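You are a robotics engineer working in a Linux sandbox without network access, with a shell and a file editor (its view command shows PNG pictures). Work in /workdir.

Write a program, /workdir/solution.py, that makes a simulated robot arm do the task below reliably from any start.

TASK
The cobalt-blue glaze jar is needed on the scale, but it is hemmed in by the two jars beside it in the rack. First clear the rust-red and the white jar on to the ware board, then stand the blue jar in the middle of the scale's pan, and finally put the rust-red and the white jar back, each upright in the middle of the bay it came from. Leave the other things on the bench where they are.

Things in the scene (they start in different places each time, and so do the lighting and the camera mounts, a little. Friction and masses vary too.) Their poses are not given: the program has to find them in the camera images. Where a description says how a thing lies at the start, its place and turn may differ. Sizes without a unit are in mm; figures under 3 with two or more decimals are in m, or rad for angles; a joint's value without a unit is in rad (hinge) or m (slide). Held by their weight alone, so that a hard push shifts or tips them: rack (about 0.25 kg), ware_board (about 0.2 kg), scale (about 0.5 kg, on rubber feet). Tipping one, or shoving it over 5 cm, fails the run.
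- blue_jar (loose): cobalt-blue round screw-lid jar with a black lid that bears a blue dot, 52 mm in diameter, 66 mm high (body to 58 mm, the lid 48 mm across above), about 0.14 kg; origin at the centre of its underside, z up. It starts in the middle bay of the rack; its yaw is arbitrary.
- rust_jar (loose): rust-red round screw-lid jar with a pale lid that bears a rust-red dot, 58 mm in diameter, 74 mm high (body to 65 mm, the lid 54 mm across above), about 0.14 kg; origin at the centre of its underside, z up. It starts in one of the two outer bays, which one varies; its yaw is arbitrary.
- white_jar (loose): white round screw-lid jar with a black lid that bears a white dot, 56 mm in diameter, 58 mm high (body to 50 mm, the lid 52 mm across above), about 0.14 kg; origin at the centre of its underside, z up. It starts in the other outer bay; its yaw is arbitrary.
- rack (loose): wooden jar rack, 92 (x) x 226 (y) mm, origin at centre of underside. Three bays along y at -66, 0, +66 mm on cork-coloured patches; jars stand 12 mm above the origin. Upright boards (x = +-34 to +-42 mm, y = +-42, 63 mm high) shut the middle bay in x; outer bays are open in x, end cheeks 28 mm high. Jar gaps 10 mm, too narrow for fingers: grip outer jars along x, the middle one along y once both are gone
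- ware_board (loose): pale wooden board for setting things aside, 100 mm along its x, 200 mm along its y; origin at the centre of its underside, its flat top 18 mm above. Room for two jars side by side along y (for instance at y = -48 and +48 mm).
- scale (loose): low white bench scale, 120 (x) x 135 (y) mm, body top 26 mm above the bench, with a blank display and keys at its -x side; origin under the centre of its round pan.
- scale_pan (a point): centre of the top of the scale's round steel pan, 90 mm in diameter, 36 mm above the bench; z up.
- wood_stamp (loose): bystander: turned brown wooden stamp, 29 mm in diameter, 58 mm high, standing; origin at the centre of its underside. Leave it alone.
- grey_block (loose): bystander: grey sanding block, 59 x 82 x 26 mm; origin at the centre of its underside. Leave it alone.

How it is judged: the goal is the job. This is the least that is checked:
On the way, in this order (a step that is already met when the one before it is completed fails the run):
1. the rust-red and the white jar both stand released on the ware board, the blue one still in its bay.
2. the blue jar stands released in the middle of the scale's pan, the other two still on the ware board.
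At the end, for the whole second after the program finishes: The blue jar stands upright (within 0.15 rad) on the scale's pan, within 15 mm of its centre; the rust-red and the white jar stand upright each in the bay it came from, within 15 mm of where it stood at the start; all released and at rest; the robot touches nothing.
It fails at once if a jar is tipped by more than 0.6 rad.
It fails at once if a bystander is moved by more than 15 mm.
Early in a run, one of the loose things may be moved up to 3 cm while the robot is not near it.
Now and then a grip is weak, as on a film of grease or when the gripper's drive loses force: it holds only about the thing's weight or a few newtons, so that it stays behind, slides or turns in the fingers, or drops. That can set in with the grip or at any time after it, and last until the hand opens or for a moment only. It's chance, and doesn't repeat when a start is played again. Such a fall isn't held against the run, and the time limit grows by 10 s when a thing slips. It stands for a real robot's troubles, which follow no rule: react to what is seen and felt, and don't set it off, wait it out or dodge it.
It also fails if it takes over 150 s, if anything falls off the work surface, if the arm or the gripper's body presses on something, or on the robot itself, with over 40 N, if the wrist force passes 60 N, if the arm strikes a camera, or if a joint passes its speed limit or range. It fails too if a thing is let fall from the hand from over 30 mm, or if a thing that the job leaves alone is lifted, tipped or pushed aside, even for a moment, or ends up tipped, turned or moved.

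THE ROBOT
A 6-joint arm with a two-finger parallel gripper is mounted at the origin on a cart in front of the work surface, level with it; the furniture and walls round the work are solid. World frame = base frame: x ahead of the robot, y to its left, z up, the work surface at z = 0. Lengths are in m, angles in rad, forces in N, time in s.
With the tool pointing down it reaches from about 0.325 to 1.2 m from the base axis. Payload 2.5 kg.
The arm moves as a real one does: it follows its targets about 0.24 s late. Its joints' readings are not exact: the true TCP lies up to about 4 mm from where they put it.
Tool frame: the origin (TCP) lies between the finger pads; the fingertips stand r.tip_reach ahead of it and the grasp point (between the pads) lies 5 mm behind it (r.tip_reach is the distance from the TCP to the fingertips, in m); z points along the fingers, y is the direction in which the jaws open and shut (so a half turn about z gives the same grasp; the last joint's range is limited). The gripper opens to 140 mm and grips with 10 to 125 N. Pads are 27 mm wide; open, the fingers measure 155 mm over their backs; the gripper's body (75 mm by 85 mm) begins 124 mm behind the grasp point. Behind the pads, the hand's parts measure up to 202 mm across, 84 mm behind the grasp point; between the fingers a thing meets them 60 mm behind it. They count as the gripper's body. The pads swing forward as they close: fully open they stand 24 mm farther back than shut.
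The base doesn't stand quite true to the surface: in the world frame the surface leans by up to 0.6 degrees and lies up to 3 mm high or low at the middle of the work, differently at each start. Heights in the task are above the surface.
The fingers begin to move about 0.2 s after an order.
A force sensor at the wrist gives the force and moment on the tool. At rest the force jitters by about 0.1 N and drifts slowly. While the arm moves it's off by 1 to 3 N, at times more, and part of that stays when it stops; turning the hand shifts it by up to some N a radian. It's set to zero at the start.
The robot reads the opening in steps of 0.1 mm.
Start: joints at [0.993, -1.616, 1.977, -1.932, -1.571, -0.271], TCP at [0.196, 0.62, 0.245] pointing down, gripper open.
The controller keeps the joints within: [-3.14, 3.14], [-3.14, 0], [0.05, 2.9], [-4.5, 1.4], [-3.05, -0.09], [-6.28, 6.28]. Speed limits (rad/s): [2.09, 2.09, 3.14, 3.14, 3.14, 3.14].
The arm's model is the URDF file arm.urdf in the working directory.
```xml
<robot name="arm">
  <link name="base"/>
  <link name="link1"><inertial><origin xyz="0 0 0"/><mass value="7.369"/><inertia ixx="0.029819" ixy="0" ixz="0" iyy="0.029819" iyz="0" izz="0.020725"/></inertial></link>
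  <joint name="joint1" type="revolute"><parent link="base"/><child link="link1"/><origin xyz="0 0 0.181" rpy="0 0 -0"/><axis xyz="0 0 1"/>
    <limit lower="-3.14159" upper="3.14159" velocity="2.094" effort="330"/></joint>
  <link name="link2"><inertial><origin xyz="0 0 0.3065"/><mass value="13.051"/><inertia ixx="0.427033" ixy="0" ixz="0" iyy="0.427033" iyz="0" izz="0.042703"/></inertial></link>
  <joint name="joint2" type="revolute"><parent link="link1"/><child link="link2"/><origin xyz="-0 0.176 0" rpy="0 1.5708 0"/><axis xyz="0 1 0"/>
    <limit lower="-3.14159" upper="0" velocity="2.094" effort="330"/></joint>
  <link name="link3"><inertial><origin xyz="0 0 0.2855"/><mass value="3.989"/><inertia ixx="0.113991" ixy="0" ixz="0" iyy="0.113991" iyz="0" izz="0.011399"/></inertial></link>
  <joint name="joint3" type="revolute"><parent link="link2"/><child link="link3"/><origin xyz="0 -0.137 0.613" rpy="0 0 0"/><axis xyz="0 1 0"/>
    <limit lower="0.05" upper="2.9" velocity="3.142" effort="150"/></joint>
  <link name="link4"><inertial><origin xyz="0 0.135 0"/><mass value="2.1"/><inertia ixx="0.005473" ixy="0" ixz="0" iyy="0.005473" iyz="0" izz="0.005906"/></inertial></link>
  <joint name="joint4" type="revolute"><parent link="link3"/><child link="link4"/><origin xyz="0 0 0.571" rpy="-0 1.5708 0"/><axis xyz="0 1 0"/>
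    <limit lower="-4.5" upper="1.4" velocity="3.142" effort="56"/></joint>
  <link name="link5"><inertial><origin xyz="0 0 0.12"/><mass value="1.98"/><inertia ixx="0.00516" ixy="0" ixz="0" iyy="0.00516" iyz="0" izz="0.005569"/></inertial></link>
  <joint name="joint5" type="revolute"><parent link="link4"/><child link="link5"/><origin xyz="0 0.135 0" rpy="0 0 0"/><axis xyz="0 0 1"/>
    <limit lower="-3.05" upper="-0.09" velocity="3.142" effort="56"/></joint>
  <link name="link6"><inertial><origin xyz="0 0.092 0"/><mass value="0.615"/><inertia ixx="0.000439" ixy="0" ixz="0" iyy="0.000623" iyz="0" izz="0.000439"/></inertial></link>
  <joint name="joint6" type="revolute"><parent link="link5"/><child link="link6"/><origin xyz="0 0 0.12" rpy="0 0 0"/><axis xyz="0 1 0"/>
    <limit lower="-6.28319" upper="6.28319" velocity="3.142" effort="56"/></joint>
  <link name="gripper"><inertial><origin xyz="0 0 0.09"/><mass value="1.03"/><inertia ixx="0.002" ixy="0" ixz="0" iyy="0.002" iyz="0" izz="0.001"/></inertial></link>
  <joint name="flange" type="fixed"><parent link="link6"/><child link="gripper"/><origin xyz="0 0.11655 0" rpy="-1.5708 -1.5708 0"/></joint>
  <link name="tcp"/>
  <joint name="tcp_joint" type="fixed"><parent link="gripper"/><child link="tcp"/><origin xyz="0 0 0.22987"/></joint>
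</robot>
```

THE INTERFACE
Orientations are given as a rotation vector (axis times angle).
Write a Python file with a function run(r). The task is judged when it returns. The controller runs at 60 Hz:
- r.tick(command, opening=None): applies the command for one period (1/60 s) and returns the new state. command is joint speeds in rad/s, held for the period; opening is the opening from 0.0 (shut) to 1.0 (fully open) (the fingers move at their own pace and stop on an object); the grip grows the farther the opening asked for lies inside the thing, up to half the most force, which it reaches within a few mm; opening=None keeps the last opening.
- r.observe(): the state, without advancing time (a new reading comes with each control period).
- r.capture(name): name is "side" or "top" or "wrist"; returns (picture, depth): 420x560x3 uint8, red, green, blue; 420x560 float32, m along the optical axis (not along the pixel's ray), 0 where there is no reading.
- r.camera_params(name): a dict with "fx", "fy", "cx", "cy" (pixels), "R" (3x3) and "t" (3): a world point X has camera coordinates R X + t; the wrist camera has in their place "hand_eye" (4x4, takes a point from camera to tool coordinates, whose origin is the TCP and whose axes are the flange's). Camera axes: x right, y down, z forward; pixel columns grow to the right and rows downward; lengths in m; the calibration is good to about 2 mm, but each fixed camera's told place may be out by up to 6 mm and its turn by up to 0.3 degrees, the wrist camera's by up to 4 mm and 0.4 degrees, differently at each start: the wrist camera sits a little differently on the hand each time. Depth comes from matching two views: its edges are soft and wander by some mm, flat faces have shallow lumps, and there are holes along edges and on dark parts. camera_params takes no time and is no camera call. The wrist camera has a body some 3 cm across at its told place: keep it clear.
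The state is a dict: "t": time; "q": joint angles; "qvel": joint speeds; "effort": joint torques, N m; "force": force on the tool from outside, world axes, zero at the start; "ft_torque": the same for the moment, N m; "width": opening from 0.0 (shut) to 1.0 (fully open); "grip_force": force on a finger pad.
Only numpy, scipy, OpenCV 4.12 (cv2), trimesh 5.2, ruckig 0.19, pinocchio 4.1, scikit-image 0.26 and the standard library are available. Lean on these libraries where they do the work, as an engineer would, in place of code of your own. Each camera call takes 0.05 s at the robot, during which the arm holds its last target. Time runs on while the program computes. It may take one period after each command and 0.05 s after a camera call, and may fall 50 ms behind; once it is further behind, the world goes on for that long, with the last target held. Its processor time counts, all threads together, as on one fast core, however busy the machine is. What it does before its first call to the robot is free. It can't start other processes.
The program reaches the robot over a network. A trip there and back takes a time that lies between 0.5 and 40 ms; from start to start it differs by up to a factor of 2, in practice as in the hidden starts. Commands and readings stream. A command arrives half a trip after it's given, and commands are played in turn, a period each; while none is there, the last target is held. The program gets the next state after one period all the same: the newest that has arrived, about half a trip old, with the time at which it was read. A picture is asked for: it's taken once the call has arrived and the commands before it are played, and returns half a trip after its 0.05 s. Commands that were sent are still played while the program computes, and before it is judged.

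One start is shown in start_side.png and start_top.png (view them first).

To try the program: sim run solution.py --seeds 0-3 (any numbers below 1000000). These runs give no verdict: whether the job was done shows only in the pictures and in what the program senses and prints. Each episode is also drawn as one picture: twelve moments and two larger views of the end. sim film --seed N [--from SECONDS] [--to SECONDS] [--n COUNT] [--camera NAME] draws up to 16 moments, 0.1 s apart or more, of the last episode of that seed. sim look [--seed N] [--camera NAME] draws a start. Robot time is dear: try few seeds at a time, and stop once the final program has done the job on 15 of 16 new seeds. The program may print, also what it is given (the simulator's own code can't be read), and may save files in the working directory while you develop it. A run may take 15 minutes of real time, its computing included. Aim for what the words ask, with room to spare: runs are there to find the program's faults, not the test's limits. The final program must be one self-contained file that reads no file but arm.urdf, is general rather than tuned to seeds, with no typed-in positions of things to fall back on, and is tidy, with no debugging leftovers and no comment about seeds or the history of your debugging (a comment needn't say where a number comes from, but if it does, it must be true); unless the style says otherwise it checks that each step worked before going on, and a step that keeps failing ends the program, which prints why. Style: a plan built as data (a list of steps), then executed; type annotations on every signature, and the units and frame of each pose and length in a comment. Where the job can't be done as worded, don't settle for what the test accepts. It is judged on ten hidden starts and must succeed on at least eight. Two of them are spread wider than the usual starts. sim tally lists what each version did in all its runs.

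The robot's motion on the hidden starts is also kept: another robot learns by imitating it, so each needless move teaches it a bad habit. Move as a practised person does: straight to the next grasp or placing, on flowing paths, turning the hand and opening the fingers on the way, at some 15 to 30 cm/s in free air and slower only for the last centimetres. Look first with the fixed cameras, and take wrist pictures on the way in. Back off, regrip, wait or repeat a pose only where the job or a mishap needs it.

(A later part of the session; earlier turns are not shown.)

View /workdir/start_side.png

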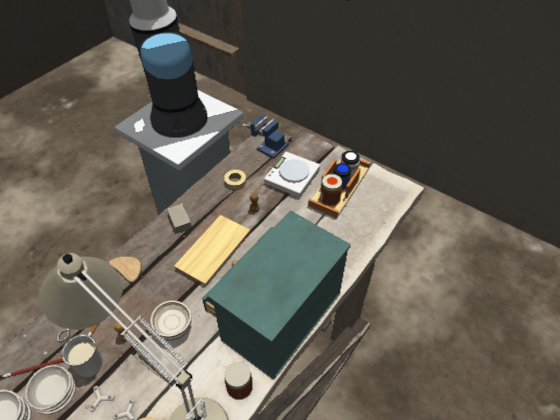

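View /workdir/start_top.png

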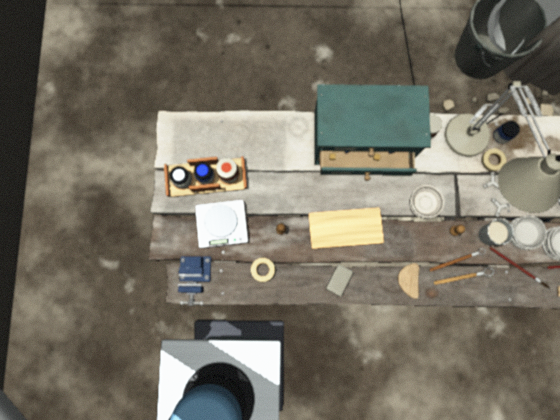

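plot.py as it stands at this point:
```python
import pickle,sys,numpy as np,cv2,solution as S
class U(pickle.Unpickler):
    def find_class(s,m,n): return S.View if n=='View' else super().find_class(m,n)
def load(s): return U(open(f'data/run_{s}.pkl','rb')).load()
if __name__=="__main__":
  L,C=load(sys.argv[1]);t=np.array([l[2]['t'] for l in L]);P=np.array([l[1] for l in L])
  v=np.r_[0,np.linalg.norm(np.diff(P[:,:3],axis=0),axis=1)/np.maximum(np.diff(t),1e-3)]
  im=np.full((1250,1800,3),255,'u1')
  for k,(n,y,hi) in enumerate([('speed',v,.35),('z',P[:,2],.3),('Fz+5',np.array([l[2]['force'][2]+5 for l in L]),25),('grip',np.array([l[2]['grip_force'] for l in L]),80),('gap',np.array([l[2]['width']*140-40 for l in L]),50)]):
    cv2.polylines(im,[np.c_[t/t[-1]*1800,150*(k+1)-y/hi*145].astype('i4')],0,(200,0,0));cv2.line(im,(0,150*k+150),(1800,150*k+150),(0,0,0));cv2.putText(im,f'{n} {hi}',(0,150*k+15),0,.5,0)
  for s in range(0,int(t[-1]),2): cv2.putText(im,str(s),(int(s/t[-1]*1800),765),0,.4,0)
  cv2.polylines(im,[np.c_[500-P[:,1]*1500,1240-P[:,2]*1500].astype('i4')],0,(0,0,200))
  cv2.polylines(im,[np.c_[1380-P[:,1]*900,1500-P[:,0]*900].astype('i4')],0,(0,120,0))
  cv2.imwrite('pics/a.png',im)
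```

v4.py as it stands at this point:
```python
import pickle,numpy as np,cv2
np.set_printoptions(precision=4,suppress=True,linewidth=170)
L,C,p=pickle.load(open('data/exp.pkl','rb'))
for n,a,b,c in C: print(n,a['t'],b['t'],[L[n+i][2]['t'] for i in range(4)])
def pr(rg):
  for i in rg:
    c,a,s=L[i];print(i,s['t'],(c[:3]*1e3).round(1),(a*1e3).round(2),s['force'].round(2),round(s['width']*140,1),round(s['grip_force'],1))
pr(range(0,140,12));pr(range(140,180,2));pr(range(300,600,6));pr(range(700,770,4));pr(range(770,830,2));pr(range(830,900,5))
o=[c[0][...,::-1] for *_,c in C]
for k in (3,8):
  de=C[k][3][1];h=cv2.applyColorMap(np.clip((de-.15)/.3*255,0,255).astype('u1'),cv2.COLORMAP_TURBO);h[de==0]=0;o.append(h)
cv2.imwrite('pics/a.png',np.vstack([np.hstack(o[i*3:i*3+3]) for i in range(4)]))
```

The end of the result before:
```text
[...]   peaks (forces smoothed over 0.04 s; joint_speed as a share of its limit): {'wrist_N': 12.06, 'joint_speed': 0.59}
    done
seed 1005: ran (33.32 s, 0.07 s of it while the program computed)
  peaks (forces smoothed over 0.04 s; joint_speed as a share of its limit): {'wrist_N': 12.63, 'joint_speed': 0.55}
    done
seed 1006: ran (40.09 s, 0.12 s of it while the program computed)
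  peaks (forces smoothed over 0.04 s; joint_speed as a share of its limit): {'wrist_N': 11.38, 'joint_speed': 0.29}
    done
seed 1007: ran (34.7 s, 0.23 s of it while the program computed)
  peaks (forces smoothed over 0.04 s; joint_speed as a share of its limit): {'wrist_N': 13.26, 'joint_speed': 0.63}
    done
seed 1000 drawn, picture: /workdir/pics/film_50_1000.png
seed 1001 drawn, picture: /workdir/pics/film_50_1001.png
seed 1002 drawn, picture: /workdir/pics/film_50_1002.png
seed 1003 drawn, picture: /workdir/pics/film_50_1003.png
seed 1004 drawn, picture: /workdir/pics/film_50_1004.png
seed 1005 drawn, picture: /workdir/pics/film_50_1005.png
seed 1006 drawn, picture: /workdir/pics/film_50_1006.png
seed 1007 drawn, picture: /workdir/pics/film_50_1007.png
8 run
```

```bash
cd /workdir; sim run solution.py --seeds 1008-1015 | tee f2.txt | grep -vE "stands (on|in)|printed|drawn"
for s in $(seq 1000 1015); do sim look --seed $s --camera top | cut -d' ' -f2; done > starts.txt
python3 - <<'E'
import cv2,glob,numpy as np
T=[]
for s,f in zip(range(1000,1016),open('starts.txt').read().split()):
  im=cv2.imread(glob.glob(f'pics/film_*_{s}.png')[0]);a=cv2.imread(f);b=cv2.resize(im[675:,600:],(560,420),interpolation=cv2.INTER_AREA)
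  T.append(np.hstack([a[90:320,130:450],b[90:320,130:450],cv2.resize(im[675:,:600],(306,230),interpolation=cv2.INTER_AREA)]))
cv2.imwrite('pics/a.png',np.vstack([np.hstack(T[i:i+2]) for i in range(0,16,2)]))
E
sim tally | tail -8
```

View /workdir/pics/a.png

```text
seed 1008: ran (35.27 s, 0.24 s of it while the program computed)
  peaks (forces smoothed over 0.04 s; joint_speed as a share of its limit): {'wrist_N': 13.44, 'joint_speed': 0.61}
    done
seed 1009: ran (33.66 s, 0.23 s of it while the program computed)
  peaks (forces smoothed over 0.04 s; joint_speed as a share of its limit): {'wrist_N': 13.59, 'joint_speed': 0.72}
    done
seed 1010: ran (34.44 s, 0.16 s of it while the program computed)
  peaks (forces smoothed over 0.04 s; joint_speed as a share of its limit): {'wrist_N': 12.0, 'joint_speed': 0.65}
    done
seed 1011: ran (35.15 s, 0.17 s of it while the program computed)
  peaks (forces smoothed over 0.04 s; joint_speed as a share of its limit): {'wrist_N': 13.37, 'joint_speed': 0.49}
    done
seed 1012: ran (34.03 s, 0.21 s of it while the program computed)
  peaks (forces smoothed over 0.04 s; joint_speed as a share of its limit): {'wrist_N': 13.26, 'joint_speed': 0.72}
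    done
seed 1013: ran (38.64 s, 0.1 s of it while the program computed)
  peaks (forces smoothed over 0.04 s; joint_speed as a share of its limit): {'wrist_N': 11.69, 'joint_speed': 0.42}
    done
seed 1014: ran (34.3 s, 0.15 s of it while the program computed)
  peaks (forces smoothed over 0.04 s; joint_speed as a share of its limit): {'wrist_N': 15.26, 'joint_speed': 0.64}
    done
seed 1015: ran (38.3 s, 0.17 s of it while the program computed)
  peaks (forces smoothed over 0.04 s; joint_speed as a share of its limit): {'wrist_N': 14.05, 'joint_speed': 0.35}
    done
8 run
version 17, dbg.py: 1 runs, on seeds 44; peak wrist force 14 N, highest fall 0 mm, largest shift of a thing to be left alone 2 mm
version 18, dbg.py: 1 runs, on seeds 45; peak wrist force 13 N, highest fall 0 mm, largest shift of a thing to be left alone 3 mm
version 19, dbg.py: 1 runs, on seeds 46; peak wrist force 10 N, highest fall 0 mm, largest shift of a thing to be left alone 4 mm
version 20, dbg.py: 1 runs, on seeds 47; peak wrist force 12 N, highest fall 0 mm, largest shift of a thing to be left alone 3 mm
version 21, dbg.py: 1 runs, on seeds 48; peak wrist force 14 N, highest fall 0 mm, largest shift of a thing to be left alone 2 mm
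version 22, dbg.py: 1 runs, on seeds 49; peak wrist force 12 N, highest fall 0 mm, largest shift of a thing to be left alone 2 mm
version 23, injected.py: 1 runs, on seeds 32; peak wrist force 14 N, highest fall 0 mm, largest shift of a thing to be left alone 4 mm
version 24, solution.py as it stands: 16 runs, on seeds 1000-1015; peak wrist force 15 N, highest fall 0 mm, largest shift of a thing to be left alone 5 mm
```

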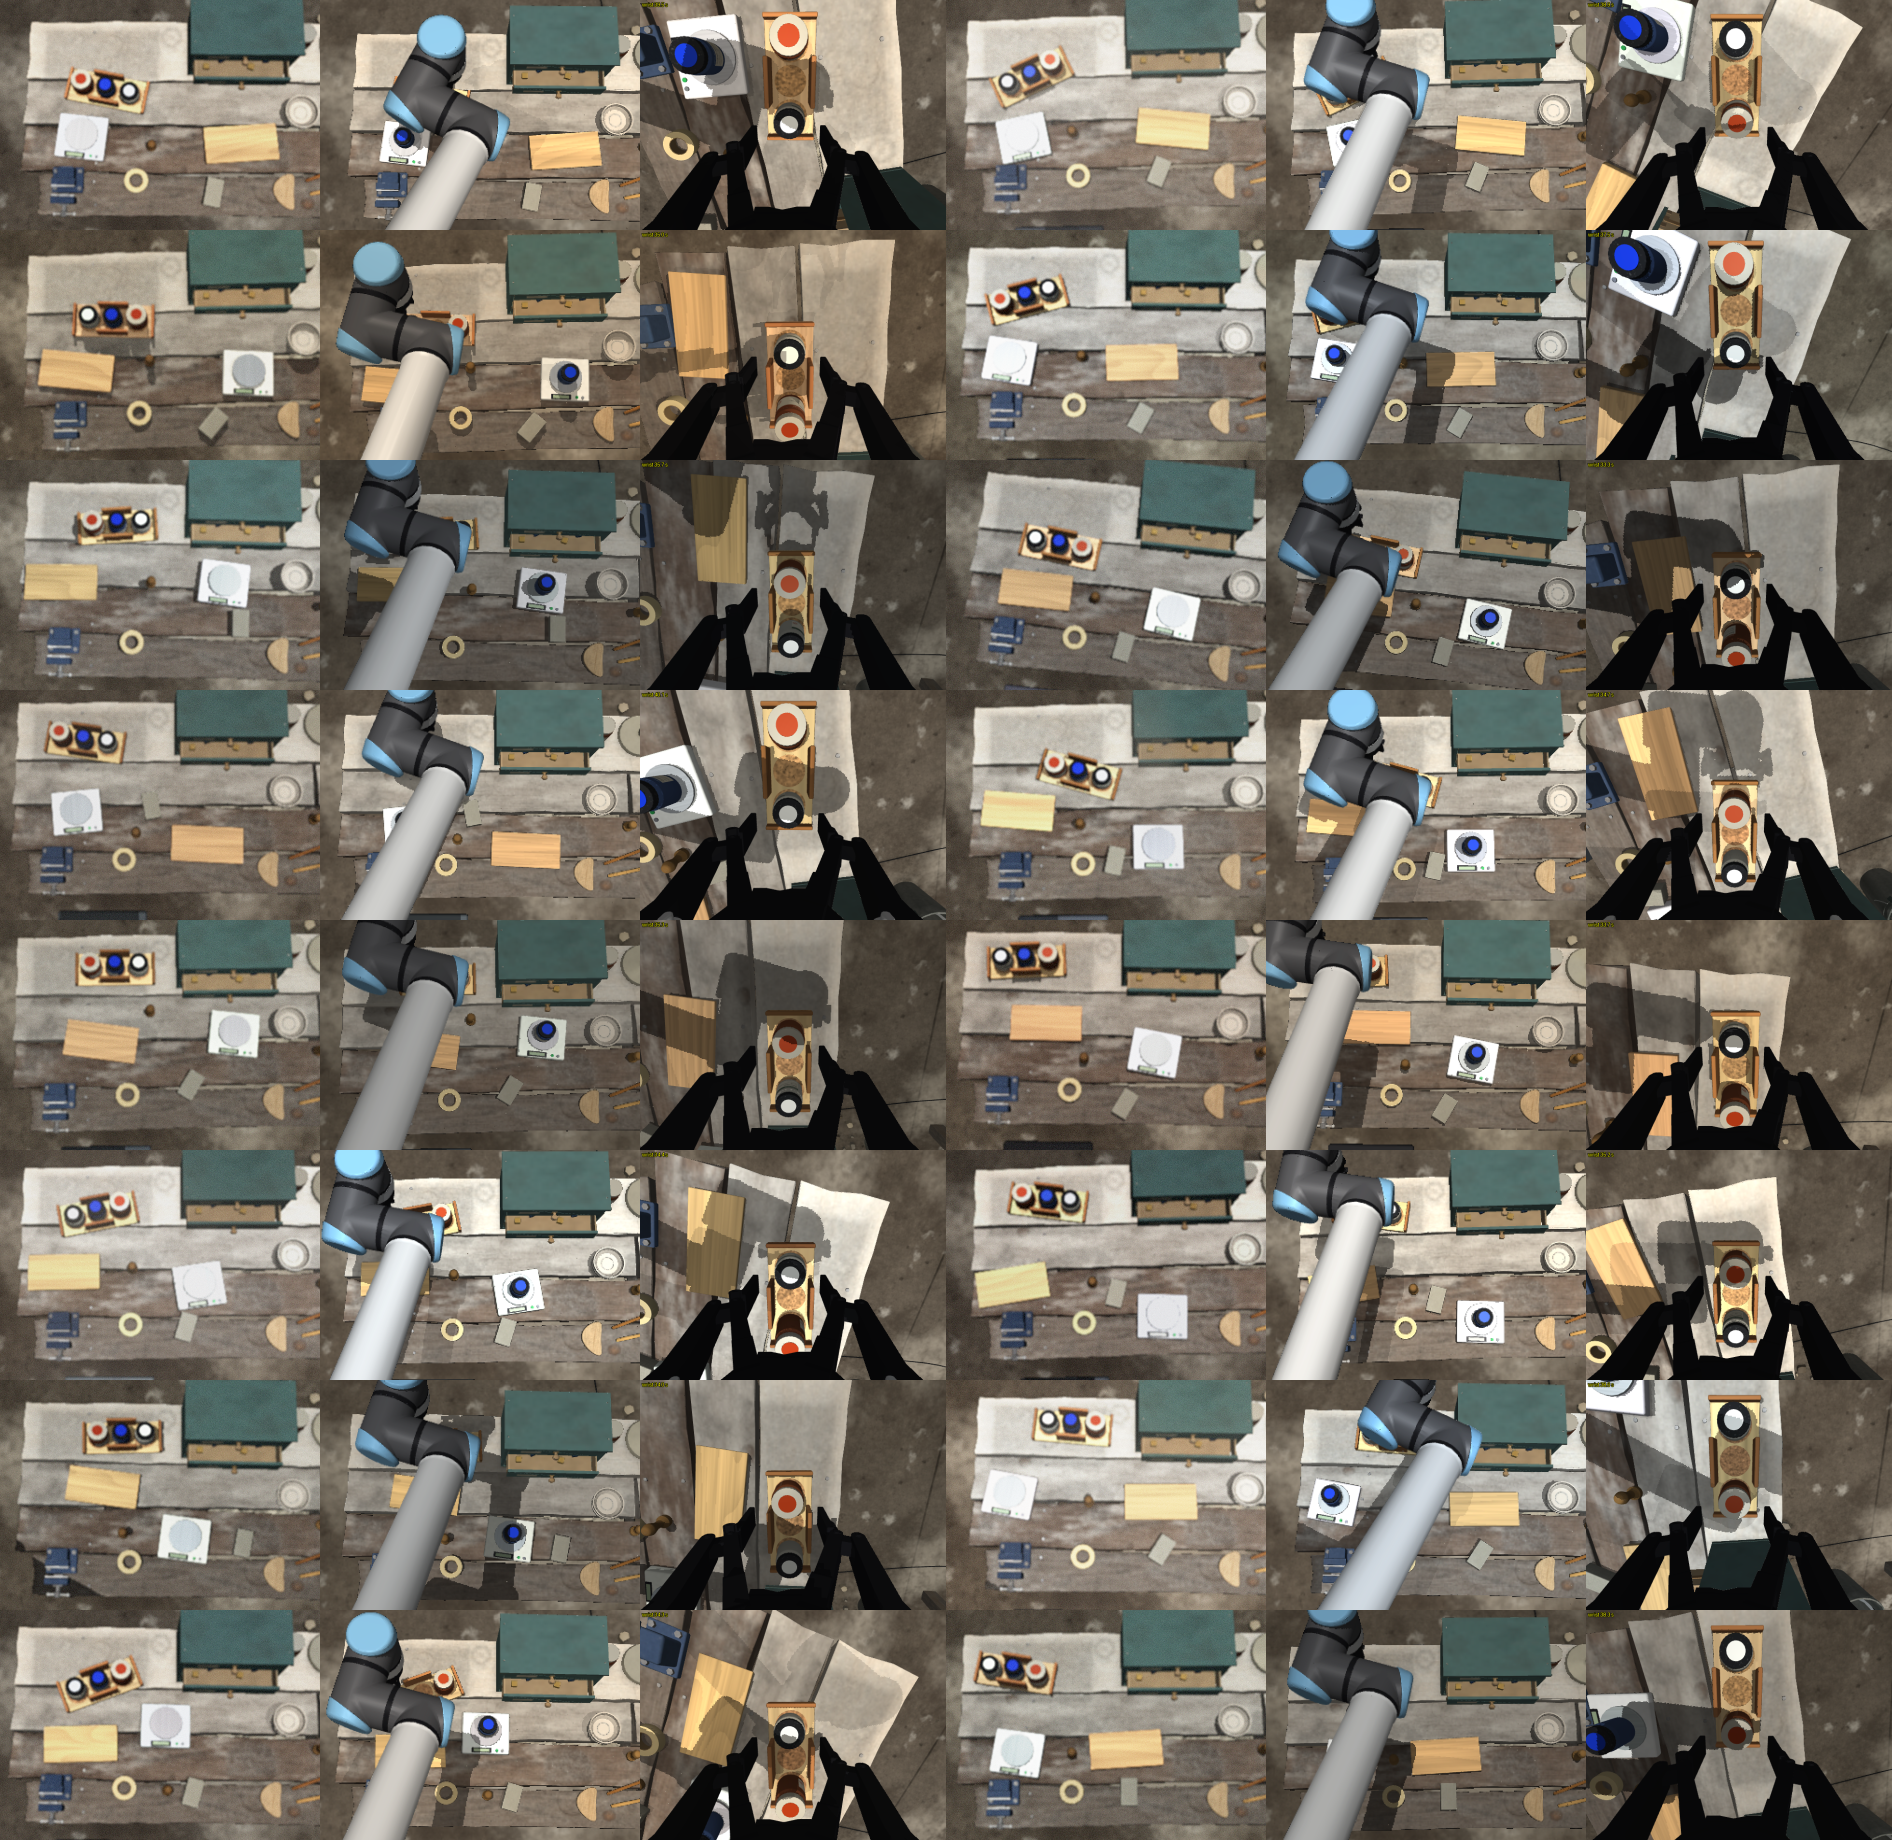

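```bash
cd /workdir; sim tally; python3 - <<'E'
from plot import *
np.set_printoptions(precision=1,suppress=True,linewidth=170)
J=[S.Jar("blue",.052,.066),S.Jar("rust-red",.058,.074),S.Jar("white",.056,.058)]
def V(c):
    v=S.View.__new__(S.View);v.__dict__=dict(c[1]);v.points=v.points.astype('f4');return v
for s in (45,46,48,49):
  L,C=load(s);print(s)
  for i in (0,3,6,10,13):
    v=V(C[i]);js=[]
    for j in J:
      if x:=S.find_jar(v,j,C[6][2],.1): j.base=x.base;js.append(j)
    f=S.Fixture('r',S.RACK_SOLIDS,np.r_[C[6][2][:2],0,C[6][2][3]]);print('  rack',i,S.fit_fixture(v,f,js),f.pose*[1e3,1e3,1e3,57.3])
  for i,c in enumerate(C):
    v=V(c);P=v.points;im=v.colour.astype(int)
    m=(v.valid&(abs(P[...,2]-.054)<.009)&(im[...,0]>1.8*im[...,2])&(P[...,0]>.35)).astype('u1')
    n,l,st,_=cv2.connectedComponentsWithStats(m)
    for k in range(1,n):
      Q=P[l==k] if st[k,4]>150 else None
      if Q is not None and (abs(np.ptp(Q[:,:2],axis=0)-.024)<.008).all(): print('  stamp?',i,round(c[0],1),round(c[2][3]*57.3),Q.mean(0)*1e3)
E
```

```bash
cd /workdir; cat > idle.py <<'E'
import numpy as np
def run(r):
    for i in range(35*60): r.tick(np.zeros(6))
E
sim run idle.py --seeds 46 | head -2; sim tally | tail -1
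```

```text
versions 1-12: 31 runs
version 13, dbg.py: 1 runs, on seeds 40; peak wrist force 14 N, highest fall 0 mm, largest shift of a thing to be left alone 2 mm
version 14, dbg.py: 1 runs, on seeds 41; peak wrist force 12 N, highest fall 0 mm, largest shift of a thing to be left alone 4 mm
version 15, dbg.py: 1 runs, on seeds 42; peak wrist force 11 N, highest fall 0 mm, largest shift of a thing to be left alone 4 mm
version 16, dbg.py: 1 runs, on seeds 43; peak wrist force 12 N, highest fall 0 mm, largest shift of a thing to be left alone 2 mm
version 17, dbg.py: 1 runs, on seeds 44; peak wrist force 14 N, highest fall 0 mm, largest shift of a thing to be left alone 2 mm
version 18, dbg.py: 1 runs, on seeds 45; peak wrist force 13 N, highest fall 0 mm, largest shift of a thing to be left alone 3 mm
version 19, dbg.py: 1 runs, on seeds 46; peak wrist force 10 N, highest fall 0 mm, largest shift of a thing to be left alone 4 mm
version 20, dbg.py: 1 runs, on seeds 47; peak wrist force 12 N, highest fall 0 mm, largest shift of a thing to be left alone 3 mm
version 21, dbg.py: 1 runs, on seeds 48; peak wrist force 14 N, highest fall 0 mm, largest shift of a thing to be left alone 2 mm
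version 22, dbg.py: 1 runs, on seeds 49; peak wrist force 12 N, highest fall 0 mm, largest shift of a thing to be left alone 2 mm
version 23, injected.py: 1 runs, on seeds 32; peak wrist force 14 N, highest fall 0 mm, largest shift of a thing to be left alone 4 mm
version 24, solution.py as it stands: 16 runs, on seeds 1000-1015; peak wrist force 15 N, highest fall 0 mm, largest shift of a thing to be left alone 5 mm
45
  rack 0 True [ 612.3   11.6    2.7 -171.4]
  rack 3 True [ 611.4   11.1    2.6 -171.3]
  rack 6 True [ 612.    12.6    2.7 -171.6]
  rack 10 True [ 611.3   11.     2.7 -171.6]
  rack 13 True [ 612.7   10.9    2.8 -171.4]
  stamp? 3 8.4 98 [ 384.  -215.8   53.9]
  stamp? 5 12.5 92 [639.7  46.2  55.1]
  stamp? 5 12.5 92 [459.2 -10.   54.3]
  stamp? 5 12.5 92 [650.3 -16.1  56.8]
  stamp? 7 17.2 -172 [ 381.3 -218.9   56.4]
  stamp? 8 18.6 -172 [ 380.8 -220.1   57.1]
  stamp? 10 22.8 98 [ 383.7 -215.7   53.8]
  stamp? 14 29.6 98 [610.5 -25.8  49.4]
46
  rack 0 True [673.3 -96.   -0.2 178.2]
  rack 3 True [670.  -97.    1.2 178.2]
  rack 6 True [ 668.8 -101.2    0.2  178.4]
  rack 10 True [673.  -96.6  -0.  178. ]
  rack 13 True [671.3 -96.6   0.6 177.6]
  stamp? 1 6.7 123 [ 448.3 -131.4   54.8]
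  stamp? 3 9.6 93 [ 452.8 -131.    54.1]
  stamp? 7 18.7 178 [ 448.5 -130.3   54.4]
  stamp? 7 18.7 178 [631.1 -64.4  56.1]
  stamp? 8 20.1 178 [ 448.2 -128.4   54. ]
  stamp? 9 21.9 130 [ 447.1 -131.1   54.6]
  stamp? 10 25.0 90 [ 454.5 -127.    52.7]
  stamp? 12 28.6 152 [ 446.6 -133.9   54. ]
  stamp? 13 31.4 93 [ 453.8 -129.2   53.6]
48
  rack 0 True [659.7 -97.4  -5.3 177.5]
  rack 3 True [659.2 -96.9  -4.5 177.8]
  rack 6 True [ 655.7 -102.9   -4.   177.5]
  rack 10 True [659.2 -96.4  -4.3 177.6]
  rack 13 False [648.4 -84.    0.  169.8]
  stamp? 3 10.1 88 [ 478.2 -115.3   50. ]
  stamp? 6 16.1 170 [ 474.5 -120.2   51.3]
  stamp? 7 19.0 177 [ 469.9 -126.3   50. ]
  stamp? 8 20.2 177 [ 470.4 -125.8   50.6]
  stamp? 9 22.4 95 [ 476.7 -111.2   49.6]
  stamp? 10 25.3 88 [ 478.5 -115.1   50. ]
49
  rack 0 True [619.5 -43.6   3.5 175.2]
  rack 3 True [617.7 -43.    4.  175.5]
  rack 6 True [615.2 -42.2   3.5 175.6]
  rack 10 True [618.5 -42.4   4.4 174.9]
  rack 13 True [618.3 -41.9   3.3 175.4]
  stamp? 1 6.5 98 [ 464.3 -148.6   57.7]
  stamp? 2 7.9 100 [ 464.3 -150.5   56.9]
  stamp? 2 7.9 100 [ 589.  -127.7   57. ]
  stamp? 3 9.6 87 [ 470.4 -143.4   57.6]
  stamp? 6 16.3 172 [ 466.4 -142.8   56.2]
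  stamp? 7 18.8 176 [ 461.1 -141.7   57.4]
  stamp? 7 18.8 176 [651.6 -18.3  54. ]
  stamp? 8 20.3 176 [ 460.7 -141.8   58. ]
  stamp? 8 20.3 176 [575.5  -7.2  50.3]
  stamp? 9 22.3 104 [ 466.  -148.7   57.8]
  stamp? 13 32.4 86 [ 470.3 -142.8   58. ]
  stamp? 14 33.6 85 [ 472.2 -144.7   56.3]
```

```text
seed 46: ran (36.31 s)
  peaks (forces smoothed over 0.04 s; joint_speed as a share of its limit): {'wrist_N': 0.05, 'joint_speed': 0.0}
version 25, idle.py: 1 runs, on seeds 46; peak wrist force 0 N, highest fall 0 mm, largest shift of a thing to be left alone 0 mm
```

```bash
cd /workdir; python3 - <<'E'
from plot import *
np.set_printoptions(precision=1,suppress=True,linewidth=170)
J=[S.Jar("rust-red",.058,.074),S.Jar("white",.056,.058)]
def V(c):
    v=S.View.__new__(S.View);v.__dict__=dict(c[1]);v.points=v.points.astype('f4');return v
for s,t in {41:4,42:4,43:2,44:2,45:3,46:4,47:3,48:2,49:2}.items():
  L,C=load(s);o=[]
  for j in J:
    g=lambda I:[x.base for i in I if (x:=S.find_jar(V(C[i]),j,C[i][2],.04))][0]
    o.append(np.linalg.norm((g((0,3))-g((-4,-1)))[:2])*1e3)
  print(s,'tally',t,'jar start->end mm',np.array(o))
E
```

```text
41 tally 4 jar start->end mm [3.  3.4]
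42 tally 4 jar start->end mm [3.2 1.9]
43 tally 2 jar start->end mm [5.  3.3]
44 tally 2 jar start->end mm [3.5 3.2]
45 tally 3 jar start->end mm [1.8 3.4]
46 tally 4 jar start->end mm [2.4 2.7]
47 tally 3 jar start->end mm [3.2 4.1]
48 tally 2 jar start->end mm [2.  2.5]
49 tally 2 jar start->end mm [1.2 1.4]
```

```bash
cd /workdir; python3 - <<'E'
from plot import *
L,C=load(46);print([round(c[0],1) for c in C])
E
for T in 3.8 5.5 9.5 18.5; do (cat solution.py; cat <<E

_t=Arm.tick
class Cut(Exception): pass
def tk(s):
    _t(s)
    if s.state['t']>$T: raise Cut
Arm.tick=tk
_r=run
def run(r):
    try:_r(r)
    except Cut: pass
E
) > cut.py; sim run cut.py --seeds 46 >/dev/null; echo $T $(sim tally | tail -1); done
```

```text
[3.6, 6.7, 8.1, 9.6, 12.6, 14.0, 16.0, 18.7, 20.1, 21.9, 25.0, 26.4, 28.6, 31.4, 32.8]
3.8 version 26, cut.py: 1 runs, on seeds 46; peak wrist force 1 N, highest fall 0 mm, largest shift of a thing to be left alone 0 mm
5.5 version 27, cut.py: 1 runs, on seeds 46; peak wrist force 10 N, highest fall 0 mm, largest shift of a thing to be left alone 124 mm
9.5 version 28, cut.py: 1 runs, on seeds 46; peak wrist force 10 N, highest fall 0 mm, largest shift of a thing to be left alone 286 mm
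18.5 version 29, cut.py: 1 runs, on seeds 46; peak wrist force 11 N, highest fall 0 mm, largest shift of a thing to be left alone 285 mm
```

```bash
cd /workdir; rm -rf data __pycache__ cut.py idle.py dbg.* inj* harness.txt exp.py grab.py v[1-4].py t[1-3].py plot.py f[12].txt log1.txt starts.txt; ls; sim tally | grep "as it stands"
```

```text
arm.urdf
pics
solution.py
start_side.png
start_top.png
version 24, solution.py as it stands: 16 runs, on seeds 1000-1015; peak wrist force 15 N, highest fall 0 mm, largest shift of a thing to be left alone 5 mm
```

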